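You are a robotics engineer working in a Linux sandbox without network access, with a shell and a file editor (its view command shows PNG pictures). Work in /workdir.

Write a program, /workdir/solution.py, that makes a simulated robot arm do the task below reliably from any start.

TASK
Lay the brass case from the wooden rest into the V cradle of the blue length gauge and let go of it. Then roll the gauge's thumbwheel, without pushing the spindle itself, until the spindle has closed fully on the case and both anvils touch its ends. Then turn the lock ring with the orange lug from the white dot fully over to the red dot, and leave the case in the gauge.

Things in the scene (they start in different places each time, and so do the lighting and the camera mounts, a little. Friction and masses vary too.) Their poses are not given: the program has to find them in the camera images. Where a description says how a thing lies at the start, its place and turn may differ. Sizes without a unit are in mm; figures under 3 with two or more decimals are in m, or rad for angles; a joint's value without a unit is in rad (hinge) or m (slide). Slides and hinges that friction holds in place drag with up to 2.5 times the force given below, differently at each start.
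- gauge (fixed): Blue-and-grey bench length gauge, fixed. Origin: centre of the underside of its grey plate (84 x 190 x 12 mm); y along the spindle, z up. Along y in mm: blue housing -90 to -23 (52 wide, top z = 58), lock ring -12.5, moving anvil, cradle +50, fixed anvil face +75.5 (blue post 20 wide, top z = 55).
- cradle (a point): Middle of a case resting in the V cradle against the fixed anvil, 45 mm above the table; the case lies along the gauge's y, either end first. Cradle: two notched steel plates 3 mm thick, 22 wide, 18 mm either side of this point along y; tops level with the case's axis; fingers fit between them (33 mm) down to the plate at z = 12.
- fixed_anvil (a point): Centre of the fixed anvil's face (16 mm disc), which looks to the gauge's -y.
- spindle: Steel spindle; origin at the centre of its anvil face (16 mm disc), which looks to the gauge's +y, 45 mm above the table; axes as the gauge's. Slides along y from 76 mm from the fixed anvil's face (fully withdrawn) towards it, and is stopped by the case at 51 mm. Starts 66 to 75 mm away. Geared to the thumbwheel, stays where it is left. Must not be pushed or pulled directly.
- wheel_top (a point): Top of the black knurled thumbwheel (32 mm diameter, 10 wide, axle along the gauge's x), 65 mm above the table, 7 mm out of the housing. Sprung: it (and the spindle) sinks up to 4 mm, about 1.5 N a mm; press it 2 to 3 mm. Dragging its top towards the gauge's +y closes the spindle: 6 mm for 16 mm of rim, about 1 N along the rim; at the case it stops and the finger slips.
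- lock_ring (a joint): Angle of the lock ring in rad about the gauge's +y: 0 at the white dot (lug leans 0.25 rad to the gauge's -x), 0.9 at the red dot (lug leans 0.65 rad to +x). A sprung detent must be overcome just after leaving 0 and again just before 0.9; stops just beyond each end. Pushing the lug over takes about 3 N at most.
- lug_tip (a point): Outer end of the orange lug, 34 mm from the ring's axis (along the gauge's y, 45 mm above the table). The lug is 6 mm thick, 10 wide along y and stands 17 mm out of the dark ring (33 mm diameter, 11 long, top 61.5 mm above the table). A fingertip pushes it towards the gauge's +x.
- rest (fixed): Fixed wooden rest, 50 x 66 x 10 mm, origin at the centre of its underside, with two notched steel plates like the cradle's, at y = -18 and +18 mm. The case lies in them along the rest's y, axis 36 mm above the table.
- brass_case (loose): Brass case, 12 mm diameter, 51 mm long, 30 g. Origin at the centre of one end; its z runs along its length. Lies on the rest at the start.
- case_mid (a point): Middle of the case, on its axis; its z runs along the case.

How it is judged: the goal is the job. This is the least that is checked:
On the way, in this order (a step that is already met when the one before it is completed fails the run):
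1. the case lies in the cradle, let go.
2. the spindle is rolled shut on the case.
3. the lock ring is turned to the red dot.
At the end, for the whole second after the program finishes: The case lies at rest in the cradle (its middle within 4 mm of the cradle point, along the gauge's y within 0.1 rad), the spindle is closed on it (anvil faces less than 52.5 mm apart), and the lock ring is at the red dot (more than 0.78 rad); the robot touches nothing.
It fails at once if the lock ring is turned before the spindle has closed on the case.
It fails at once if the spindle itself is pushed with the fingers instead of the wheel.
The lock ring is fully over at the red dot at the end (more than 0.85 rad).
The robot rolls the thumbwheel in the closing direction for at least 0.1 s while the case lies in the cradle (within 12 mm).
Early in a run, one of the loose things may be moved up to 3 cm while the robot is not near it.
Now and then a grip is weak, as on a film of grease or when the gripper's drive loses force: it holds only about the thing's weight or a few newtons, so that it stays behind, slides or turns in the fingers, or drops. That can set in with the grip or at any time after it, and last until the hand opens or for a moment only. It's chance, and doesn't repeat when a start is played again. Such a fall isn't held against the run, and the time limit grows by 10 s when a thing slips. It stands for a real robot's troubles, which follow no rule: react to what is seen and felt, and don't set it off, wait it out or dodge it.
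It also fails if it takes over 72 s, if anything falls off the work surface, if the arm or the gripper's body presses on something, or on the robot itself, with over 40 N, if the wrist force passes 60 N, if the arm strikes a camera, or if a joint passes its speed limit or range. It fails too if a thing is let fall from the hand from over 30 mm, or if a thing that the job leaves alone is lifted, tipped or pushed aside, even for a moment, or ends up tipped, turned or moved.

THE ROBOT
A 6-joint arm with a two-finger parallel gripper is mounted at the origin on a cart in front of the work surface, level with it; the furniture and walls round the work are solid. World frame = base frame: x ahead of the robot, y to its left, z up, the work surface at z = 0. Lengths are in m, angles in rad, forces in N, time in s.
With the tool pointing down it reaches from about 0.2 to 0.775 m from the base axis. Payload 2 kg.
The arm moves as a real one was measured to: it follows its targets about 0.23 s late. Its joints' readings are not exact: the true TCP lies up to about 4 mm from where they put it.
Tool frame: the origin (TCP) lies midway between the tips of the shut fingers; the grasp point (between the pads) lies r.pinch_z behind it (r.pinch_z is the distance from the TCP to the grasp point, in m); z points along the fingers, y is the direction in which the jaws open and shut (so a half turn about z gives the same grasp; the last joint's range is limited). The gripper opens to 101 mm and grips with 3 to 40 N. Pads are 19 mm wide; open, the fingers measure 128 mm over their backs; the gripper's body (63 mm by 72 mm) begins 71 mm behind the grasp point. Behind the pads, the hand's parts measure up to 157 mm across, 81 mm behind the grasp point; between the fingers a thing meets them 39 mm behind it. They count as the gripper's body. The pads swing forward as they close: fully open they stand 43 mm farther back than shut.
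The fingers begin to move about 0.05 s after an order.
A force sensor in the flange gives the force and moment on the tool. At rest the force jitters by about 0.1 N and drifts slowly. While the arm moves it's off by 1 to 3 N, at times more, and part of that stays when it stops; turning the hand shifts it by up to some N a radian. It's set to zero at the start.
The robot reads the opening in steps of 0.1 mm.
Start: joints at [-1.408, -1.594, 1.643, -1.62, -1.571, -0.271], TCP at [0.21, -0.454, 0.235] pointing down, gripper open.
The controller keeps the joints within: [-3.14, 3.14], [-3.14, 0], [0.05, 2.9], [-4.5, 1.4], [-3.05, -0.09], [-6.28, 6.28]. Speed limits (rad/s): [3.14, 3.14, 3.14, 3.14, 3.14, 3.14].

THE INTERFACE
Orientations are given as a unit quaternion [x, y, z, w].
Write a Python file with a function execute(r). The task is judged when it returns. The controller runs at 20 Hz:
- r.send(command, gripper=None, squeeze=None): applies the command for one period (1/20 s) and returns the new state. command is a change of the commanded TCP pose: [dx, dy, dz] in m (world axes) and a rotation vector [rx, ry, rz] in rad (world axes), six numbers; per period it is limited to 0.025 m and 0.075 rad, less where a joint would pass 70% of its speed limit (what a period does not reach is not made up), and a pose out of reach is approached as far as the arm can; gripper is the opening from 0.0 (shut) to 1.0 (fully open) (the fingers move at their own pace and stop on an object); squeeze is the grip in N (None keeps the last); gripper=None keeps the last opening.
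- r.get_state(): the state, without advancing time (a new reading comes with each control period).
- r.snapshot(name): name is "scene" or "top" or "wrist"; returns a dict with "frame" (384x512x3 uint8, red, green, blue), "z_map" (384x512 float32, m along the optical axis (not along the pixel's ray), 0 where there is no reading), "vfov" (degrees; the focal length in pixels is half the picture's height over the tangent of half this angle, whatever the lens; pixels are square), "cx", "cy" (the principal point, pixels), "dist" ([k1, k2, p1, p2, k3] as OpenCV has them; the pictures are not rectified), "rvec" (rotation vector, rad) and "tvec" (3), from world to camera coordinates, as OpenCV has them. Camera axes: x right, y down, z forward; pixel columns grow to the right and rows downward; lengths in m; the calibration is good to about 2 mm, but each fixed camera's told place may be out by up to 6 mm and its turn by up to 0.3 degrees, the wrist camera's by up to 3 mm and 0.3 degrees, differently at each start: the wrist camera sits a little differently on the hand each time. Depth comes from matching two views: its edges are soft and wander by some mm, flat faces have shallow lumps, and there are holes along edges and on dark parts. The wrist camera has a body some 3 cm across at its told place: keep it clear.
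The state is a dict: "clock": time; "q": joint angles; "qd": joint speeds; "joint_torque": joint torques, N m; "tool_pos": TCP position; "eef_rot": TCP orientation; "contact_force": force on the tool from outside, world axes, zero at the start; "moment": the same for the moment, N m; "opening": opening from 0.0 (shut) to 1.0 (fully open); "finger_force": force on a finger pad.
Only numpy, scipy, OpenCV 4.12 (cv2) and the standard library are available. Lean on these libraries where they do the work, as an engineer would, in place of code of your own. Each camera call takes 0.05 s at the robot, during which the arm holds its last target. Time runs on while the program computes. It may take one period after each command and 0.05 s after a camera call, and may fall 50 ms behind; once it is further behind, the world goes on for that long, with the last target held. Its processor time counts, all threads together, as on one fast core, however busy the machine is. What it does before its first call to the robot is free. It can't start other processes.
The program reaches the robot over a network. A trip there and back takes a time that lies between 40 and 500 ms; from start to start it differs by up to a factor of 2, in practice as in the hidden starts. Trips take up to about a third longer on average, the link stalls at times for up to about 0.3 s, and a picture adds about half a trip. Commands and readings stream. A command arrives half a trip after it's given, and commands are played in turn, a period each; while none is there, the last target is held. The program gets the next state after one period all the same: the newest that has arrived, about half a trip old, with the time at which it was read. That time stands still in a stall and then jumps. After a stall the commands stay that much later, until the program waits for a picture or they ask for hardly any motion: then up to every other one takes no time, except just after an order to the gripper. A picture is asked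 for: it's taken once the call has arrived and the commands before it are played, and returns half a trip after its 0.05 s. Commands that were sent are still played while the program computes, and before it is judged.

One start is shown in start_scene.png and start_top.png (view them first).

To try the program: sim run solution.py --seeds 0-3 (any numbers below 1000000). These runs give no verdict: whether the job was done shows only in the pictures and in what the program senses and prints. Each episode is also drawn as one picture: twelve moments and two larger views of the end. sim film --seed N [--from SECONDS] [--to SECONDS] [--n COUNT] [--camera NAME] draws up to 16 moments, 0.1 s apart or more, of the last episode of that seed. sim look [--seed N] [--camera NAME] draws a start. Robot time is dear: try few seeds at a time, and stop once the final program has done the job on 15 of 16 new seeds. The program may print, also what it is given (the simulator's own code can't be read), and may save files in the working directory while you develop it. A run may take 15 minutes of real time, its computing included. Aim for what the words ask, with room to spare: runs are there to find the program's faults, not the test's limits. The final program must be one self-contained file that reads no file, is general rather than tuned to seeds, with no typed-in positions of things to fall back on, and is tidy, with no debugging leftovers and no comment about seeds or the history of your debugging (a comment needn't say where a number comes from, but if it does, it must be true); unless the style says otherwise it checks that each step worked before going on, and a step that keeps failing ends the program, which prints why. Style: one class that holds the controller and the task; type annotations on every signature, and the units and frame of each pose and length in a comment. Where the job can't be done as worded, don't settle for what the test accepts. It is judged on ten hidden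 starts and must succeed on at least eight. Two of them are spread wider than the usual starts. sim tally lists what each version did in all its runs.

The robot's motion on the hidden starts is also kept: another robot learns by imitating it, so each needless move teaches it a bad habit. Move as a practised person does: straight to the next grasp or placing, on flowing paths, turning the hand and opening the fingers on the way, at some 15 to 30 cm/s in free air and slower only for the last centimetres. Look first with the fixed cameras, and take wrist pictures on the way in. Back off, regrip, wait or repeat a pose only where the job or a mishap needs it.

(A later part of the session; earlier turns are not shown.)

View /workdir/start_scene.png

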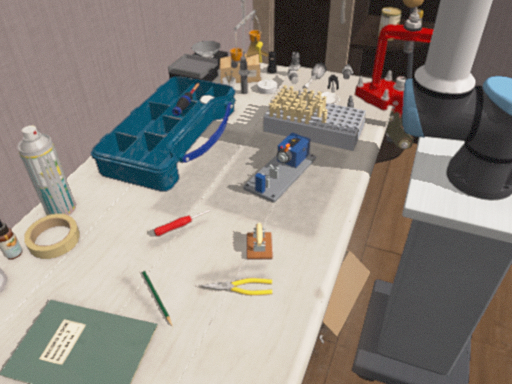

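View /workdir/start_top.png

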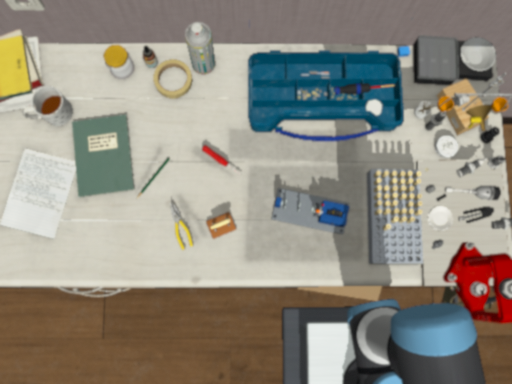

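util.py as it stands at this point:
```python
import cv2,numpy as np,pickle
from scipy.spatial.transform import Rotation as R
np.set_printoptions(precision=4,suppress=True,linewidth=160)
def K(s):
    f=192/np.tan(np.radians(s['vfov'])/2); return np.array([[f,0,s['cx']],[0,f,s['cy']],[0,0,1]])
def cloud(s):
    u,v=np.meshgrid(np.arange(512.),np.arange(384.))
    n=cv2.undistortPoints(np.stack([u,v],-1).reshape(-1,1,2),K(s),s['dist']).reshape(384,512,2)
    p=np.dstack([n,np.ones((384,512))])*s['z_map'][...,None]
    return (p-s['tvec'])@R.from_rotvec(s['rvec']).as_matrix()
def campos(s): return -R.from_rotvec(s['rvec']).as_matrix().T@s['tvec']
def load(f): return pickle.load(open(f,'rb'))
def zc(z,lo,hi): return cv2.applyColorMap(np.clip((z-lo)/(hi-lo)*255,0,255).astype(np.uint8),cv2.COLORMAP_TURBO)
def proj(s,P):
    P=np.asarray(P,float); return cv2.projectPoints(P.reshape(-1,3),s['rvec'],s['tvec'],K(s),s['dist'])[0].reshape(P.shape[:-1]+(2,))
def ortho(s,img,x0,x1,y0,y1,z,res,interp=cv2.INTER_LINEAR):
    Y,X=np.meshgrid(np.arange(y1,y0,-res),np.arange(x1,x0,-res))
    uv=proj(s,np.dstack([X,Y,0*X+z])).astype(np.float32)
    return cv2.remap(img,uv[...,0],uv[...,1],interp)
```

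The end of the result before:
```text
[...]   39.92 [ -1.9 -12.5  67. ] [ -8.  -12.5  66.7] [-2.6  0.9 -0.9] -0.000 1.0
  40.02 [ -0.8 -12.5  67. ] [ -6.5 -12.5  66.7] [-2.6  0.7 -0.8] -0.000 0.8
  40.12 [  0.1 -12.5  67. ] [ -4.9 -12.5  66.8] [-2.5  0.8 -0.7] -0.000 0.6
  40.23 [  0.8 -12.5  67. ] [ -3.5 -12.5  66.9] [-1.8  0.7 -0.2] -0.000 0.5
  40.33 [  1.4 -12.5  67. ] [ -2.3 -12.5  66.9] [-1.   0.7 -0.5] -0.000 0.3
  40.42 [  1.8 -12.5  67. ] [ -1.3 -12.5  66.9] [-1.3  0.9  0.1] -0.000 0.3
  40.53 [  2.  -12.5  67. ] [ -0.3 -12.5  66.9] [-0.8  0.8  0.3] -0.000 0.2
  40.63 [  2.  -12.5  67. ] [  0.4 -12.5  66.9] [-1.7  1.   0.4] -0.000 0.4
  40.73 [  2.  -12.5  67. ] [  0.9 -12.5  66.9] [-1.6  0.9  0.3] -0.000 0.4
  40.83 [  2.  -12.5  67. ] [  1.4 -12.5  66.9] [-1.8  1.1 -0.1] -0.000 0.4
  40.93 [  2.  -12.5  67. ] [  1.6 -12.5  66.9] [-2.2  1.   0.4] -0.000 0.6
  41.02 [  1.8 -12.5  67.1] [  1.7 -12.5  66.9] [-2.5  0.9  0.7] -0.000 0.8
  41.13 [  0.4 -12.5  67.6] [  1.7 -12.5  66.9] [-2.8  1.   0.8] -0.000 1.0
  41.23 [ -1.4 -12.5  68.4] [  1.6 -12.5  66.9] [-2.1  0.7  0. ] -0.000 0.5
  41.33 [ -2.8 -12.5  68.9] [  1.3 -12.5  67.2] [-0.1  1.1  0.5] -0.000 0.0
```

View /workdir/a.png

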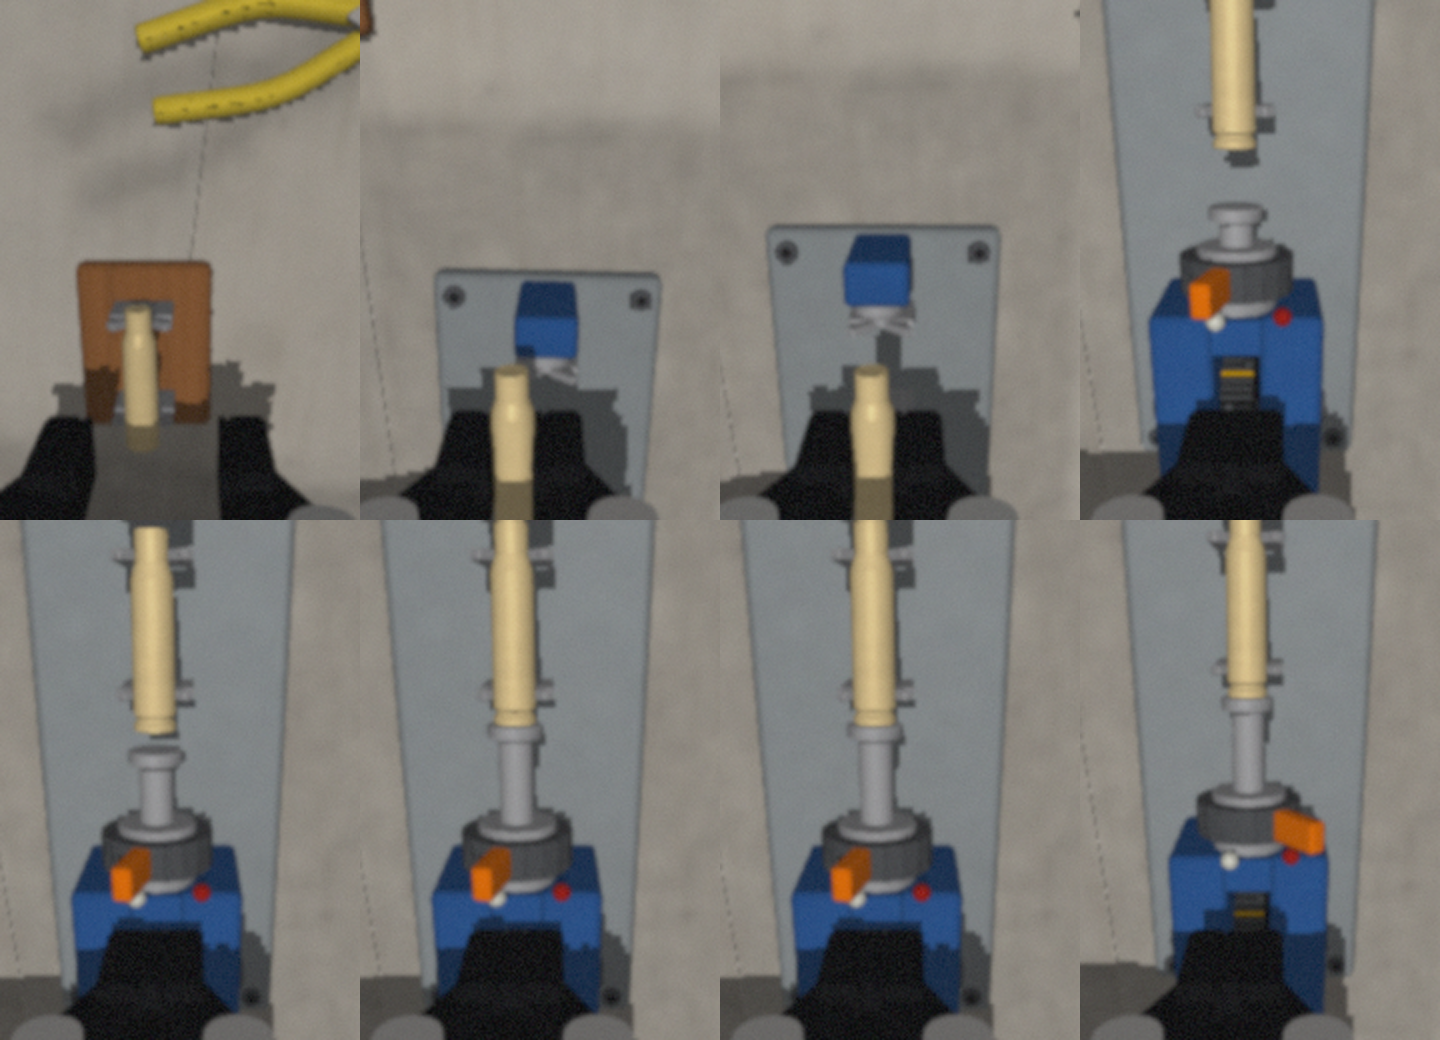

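```bash
cd /workdir; cat > an2.py <<'E'
from util import *
log,pics,marks=load('data/ex1.pkl');_,p0=load('data/ex0.pkl')
C=np.array([0.0915,0.0128,-0.1722])
for s in pics[:2]:
    P=cloud(s);hsv=cv2.cvtColor(s['frame'],cv2.COLOR_RGB2HSV)
    m=(s['z_map']>0)&(hsv[...,0]>17)&(hsv[...,0]<30)&(hsv[...,1]>60)&(P[...,2]>.038)&(P[...,2]<.05);m[:,300:]=0;m[:,200:210]=0;m[:,:200]=0
    n,l,st,_=cv2.connectedComponentsWithStats(m.astype(np.uint8));m=l==1+st[1:,4].argmax()
    p=P[m];v=np.linalg.svd(p[:,:2]-p[:,:2].mean(0),full_matrices=False)[2][0];v*=np.sign(v[1]);u=np.array([v[1],-v[0]])
    v0=np.array([np.cos(1.67),np.sin(1.67)]);u0=np.array([v0[1],-v0[0]])
    print(s['name'],np.arctan2(v[1],v[0]),np.percentile(p[:,:2]@v0,[.5,99.5])*1000,np.percentile(p[:,:2]@u0,[2,98])*1000,np.percentile(p[:,2],80))
    w=(s['z_map']>0)&(hsv[...,0]<17)&(hsv[...,1]>120)&(abs(P[...,2]-.011)<.002)&(np.linalg.norm(P[...,:2]-p[:,:2].mean(0),axis=2)<.06)
    print(cv2.minAreaRect((P[w][:,:2]*1000).astype(np.float32)))
for s in pics+p0+[load(f'data/s{i}.pkl')['wrist']|{'state':load(f'data/s{i}.pkl')['state'],'name':f's{i}'} for i in range(4)]:
    P=cloud(s);st=s['state'];Rt=R.from_quat(st['eef_rot']).as_matrix();T=(P-st['tool_pos'])@Rt*1000
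    V=s['frame'].max(2);z0=-43 if st['opening']>.9 else -3
    m=(s['z_map']>0)&(V<45)&(T[...,2]<z0-4)&(T[...,2]>z0-22)&(T[...,0]>2)&(T[...,0]<16)&(abs(abs(T[...,1])-st['opening']*50.5-7)<4)
    print(s['name'],m.sum(),np.median(T[m][:,0]),np.percentile(V[m],[50,95]),Rt.T@(campos(s)-st['tool_pos']))
Y=1.5255;ey=np.array([np.cos(Y),np.sin(Y),0]);ex=np.array([ey[1],-ey[0],0]);o=np.array([.4760,.1033,0.001])+.0565*ey;M=np.array([ex,ey,[0,0,1]])
def og(s,z,img=None):
    X,Yy=np.meshgrid(np.arange(-50,50,.2),np.arange(105,-95,-.2));uv=proj(s,o+np.dstack([X,Yy,0*X+z])@M/1000).astype(np.float32)
    im=cv2.remap(s['frame'][...,::-1].copy() if img is None else img,uv[...,0],uv[...,1],cv2.INTER_CUBIC)
    for y in (95,93.5,79.5,75.5,24.5,20.5,-23,-90): cv2.line(im,(150,int((105-y)*5)),(215,int((105-y)*5)),(0,255,0))
    for x in (-42,42,0): cv2.line(im,(int((x+50)*5),0),(int((x+50)*5),1000),(0,255,0))
    return im
cv2.imwrite('a.png',np.hstack([og(pics[3],12),og(pics[3],55)[:,120:380],og(pics[4],45)[:,120:380],og(pics[5],45)[:,120:380],og(pics[7],45)[:,120:380]]))
for s in pics[4:]:
    G=(cloud(s)-o)@M.T*1000;hsv=cv2.cvtColor(s['frame'],cv2.COLOR_RGB2HSV);ok=s['z_map']>0
    m=ok&(hsv[...,0]>6)&(hsv[...,0]<18)&(hsv[...,1]>170)&(abs(G[...,1]+12.5)<8)&(np.hypot(G[...,0],G[...,2]-45)>30)&(np.hypot(G[...,0],G[...,2]-45)<37)
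    print(s['name'],'lug',np.percentile(np.arctan2(G[m][:,0],G[m][:,2]-45),[5,50,95])+.25)
    print('  top',[round(float(np.median(G[ok&(abs(G[...,0])<2)&(abs(G[...,1]-y)<1)][:,2])),1) for y in range(0,56,2)])
E
python3 an2.py
```

View /workdir/a.png

```text
rest_back 1.6846661295866079 [304.811  354.3317] [428.7239 438.2484] 0.04270101961332563
((399.0872497558594, 371.07025146484375), (47.42184829711914, 62.467430114746094), 6.795231819152832)
rest 1.6785963519459701 [298.3623 349.1519] [430.1825 439.8909] 0.04264088220296502
((400.4399108886719, 367.06439208984375), (47.8405876159668, 63.32322311401367), 6.736143112182617)
rest_back 456 7.273948549610074 [20. 29.] [ 0.0915  0.0128 -0.1722]
rest 411 7.206647247696208 [20. 27.] [ 0.0915  0.0128 -0.1722]
pre0 374 14.025862667449612 [23. 32.] [ 0.0985  0.0088 -0.1724]
pre 475 7.156924879477407 [23. 29.] [ 0.0915  0.0128 -0.1722]
wheel 405 7.196811795544675 [23.  28.8] [ 0.0915  0.0128 -0.1723]
stroke0 455 7.2657903467697 [23. 29.] [ 0.0915  0.0128 -0.1717]
stroke1 414 7.203632240243685 [22. 29.] [ 0.0915  0.0128 -0.172 ]
stroke2 439 7.1170472472050275 [23. 28.] [ 0.0915  0.0128 -0.1718]
end 471 7.371034509836328 [22. 28.] [ 0.0917  0.0128 -0.1721]
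start 815 7.554936976771732 [32. 38.] [ 0.0915  0.0128 -0.1722]
g35 455 7.200291428421259 [24. 30.] [ 0.0915  0.0128 -0.1722]
g35low 415 7.245049466850041 [24. 30.] [ 0.0915  0.0128 -0.1722]
g12low 449 7.226112060534229 [23. 29.] [ 0.0915  0.0128 -0.1722]
g0 424 7.113122900421677 [22. 28.] [ 0.0915  0.0128 -0.1722]
wheel 375 7.236211673827628 [23. 29.] [ 0.0915  0.0128 -0.1722]
rest 455 7.179150302620138 [21. 29.] [ 0.0915  0.0128 -0.1722]
restlow 399 7.248792083038311 [20. 28.] [ 0.0915  0.0128 -0.1722]
restlow60 268 7.063414114042144 [22.  33.3] [ 0.0915  0.0128 -0.1722]
s0 790 7.585236942159973 [32. 38.] [ 0.0915  0.0128 -0.1722]
s1 521 7.480512661236276 [31. 36.] [ 0.0915  0.0128 -0.1722]
s2 854 6.699199135779953 [26.5 33. ] [ 0.0915  0.0128 -0.1722]
s3 889 9.223240580019183 [30. 36.] [ 0.0915  0.0128 -0.1722]
wheel lug [-0.0457  0.0576  0.1281]
  top [50.0, 51.2, 25.7, 45.9, 11.6, 11.7, 11.8, 11.5, 11.8, 12.5, 34.2, 49.0, 50.7, 50.2, 50.5, 50.6, 50.6, 50.7, 50.4, 50.3, 50.4, 50.5, 50.4, 51.3, 50.6, 50.3, 50.2, 50.4]
stroke0 lug [-0.0362  0.0551  0.1269]
  top [49.7, 49.9, 49.9, 49.9, 49.7, 49.9, 49.9, 52.4, 47.8, nan, 37.2, 48.8, 50.3, 49.9, 51.2, 50.6, 50.3, 50.8, 50.8, 50.3, 50.4, 50.7, 50.4, 50.5, 50.4, 50.4, 50.5, 50.1]
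stroke1 lug [-0.0379  0.0547  0.1276]
  top [49.9, 50.0, 49.6, 49.4, 49.5, 49.6, 49.6, 49.9, 49.7, 49.6, 51.3, 51.9, 51.6, 50.5, 50.5, 50.5, 50.5, 50.8, 50.8, 50.5, 50.4, 50.5, 50.5, 50.6, 50.7, 50.5, 50.6, 50.3]
stroke2 lug [-0.0312  0.0491  0.1202]
  top [49.7, 49.9, 49.8, 49.7, 49.5, 49.9, 49.8, 49.9, 49.5, 49.7, 51.1, 52.7, 51.8, 50.7, 50.4, 50.4, 50.2, 50.3, 50.4, 50.5, 50.6, 50.5, 50.4, 50.4, 50.4, 50.5, 50.3, 50.2]
end lug [0.8338 0.8744 0.9722]
  top [49.7, 50.0, 49.8, 49.7, 49.8, 49.5, 49.6, 50.1, 49.6, 49.6, 52.4, 52.4, 50.9, 50.5, 50.4, 50.2, 50.4, 50.5, 50.7, 51.1, 50.7, 50.3, 50.7, 50.6, 50.2, 50.6, 50.5, 50.2]
numpy/_core/fromnumeric.py:3860: RuntimeWarning: Mean of empty slice.
  return _methods._mean(a, axis=axis, dtype=dtype,
numpy/_core/_methods.py:144: RuntimeWarning: invalid value encountered in scalar divide
  ret = ret.dtype.type(ret / rcount)
```

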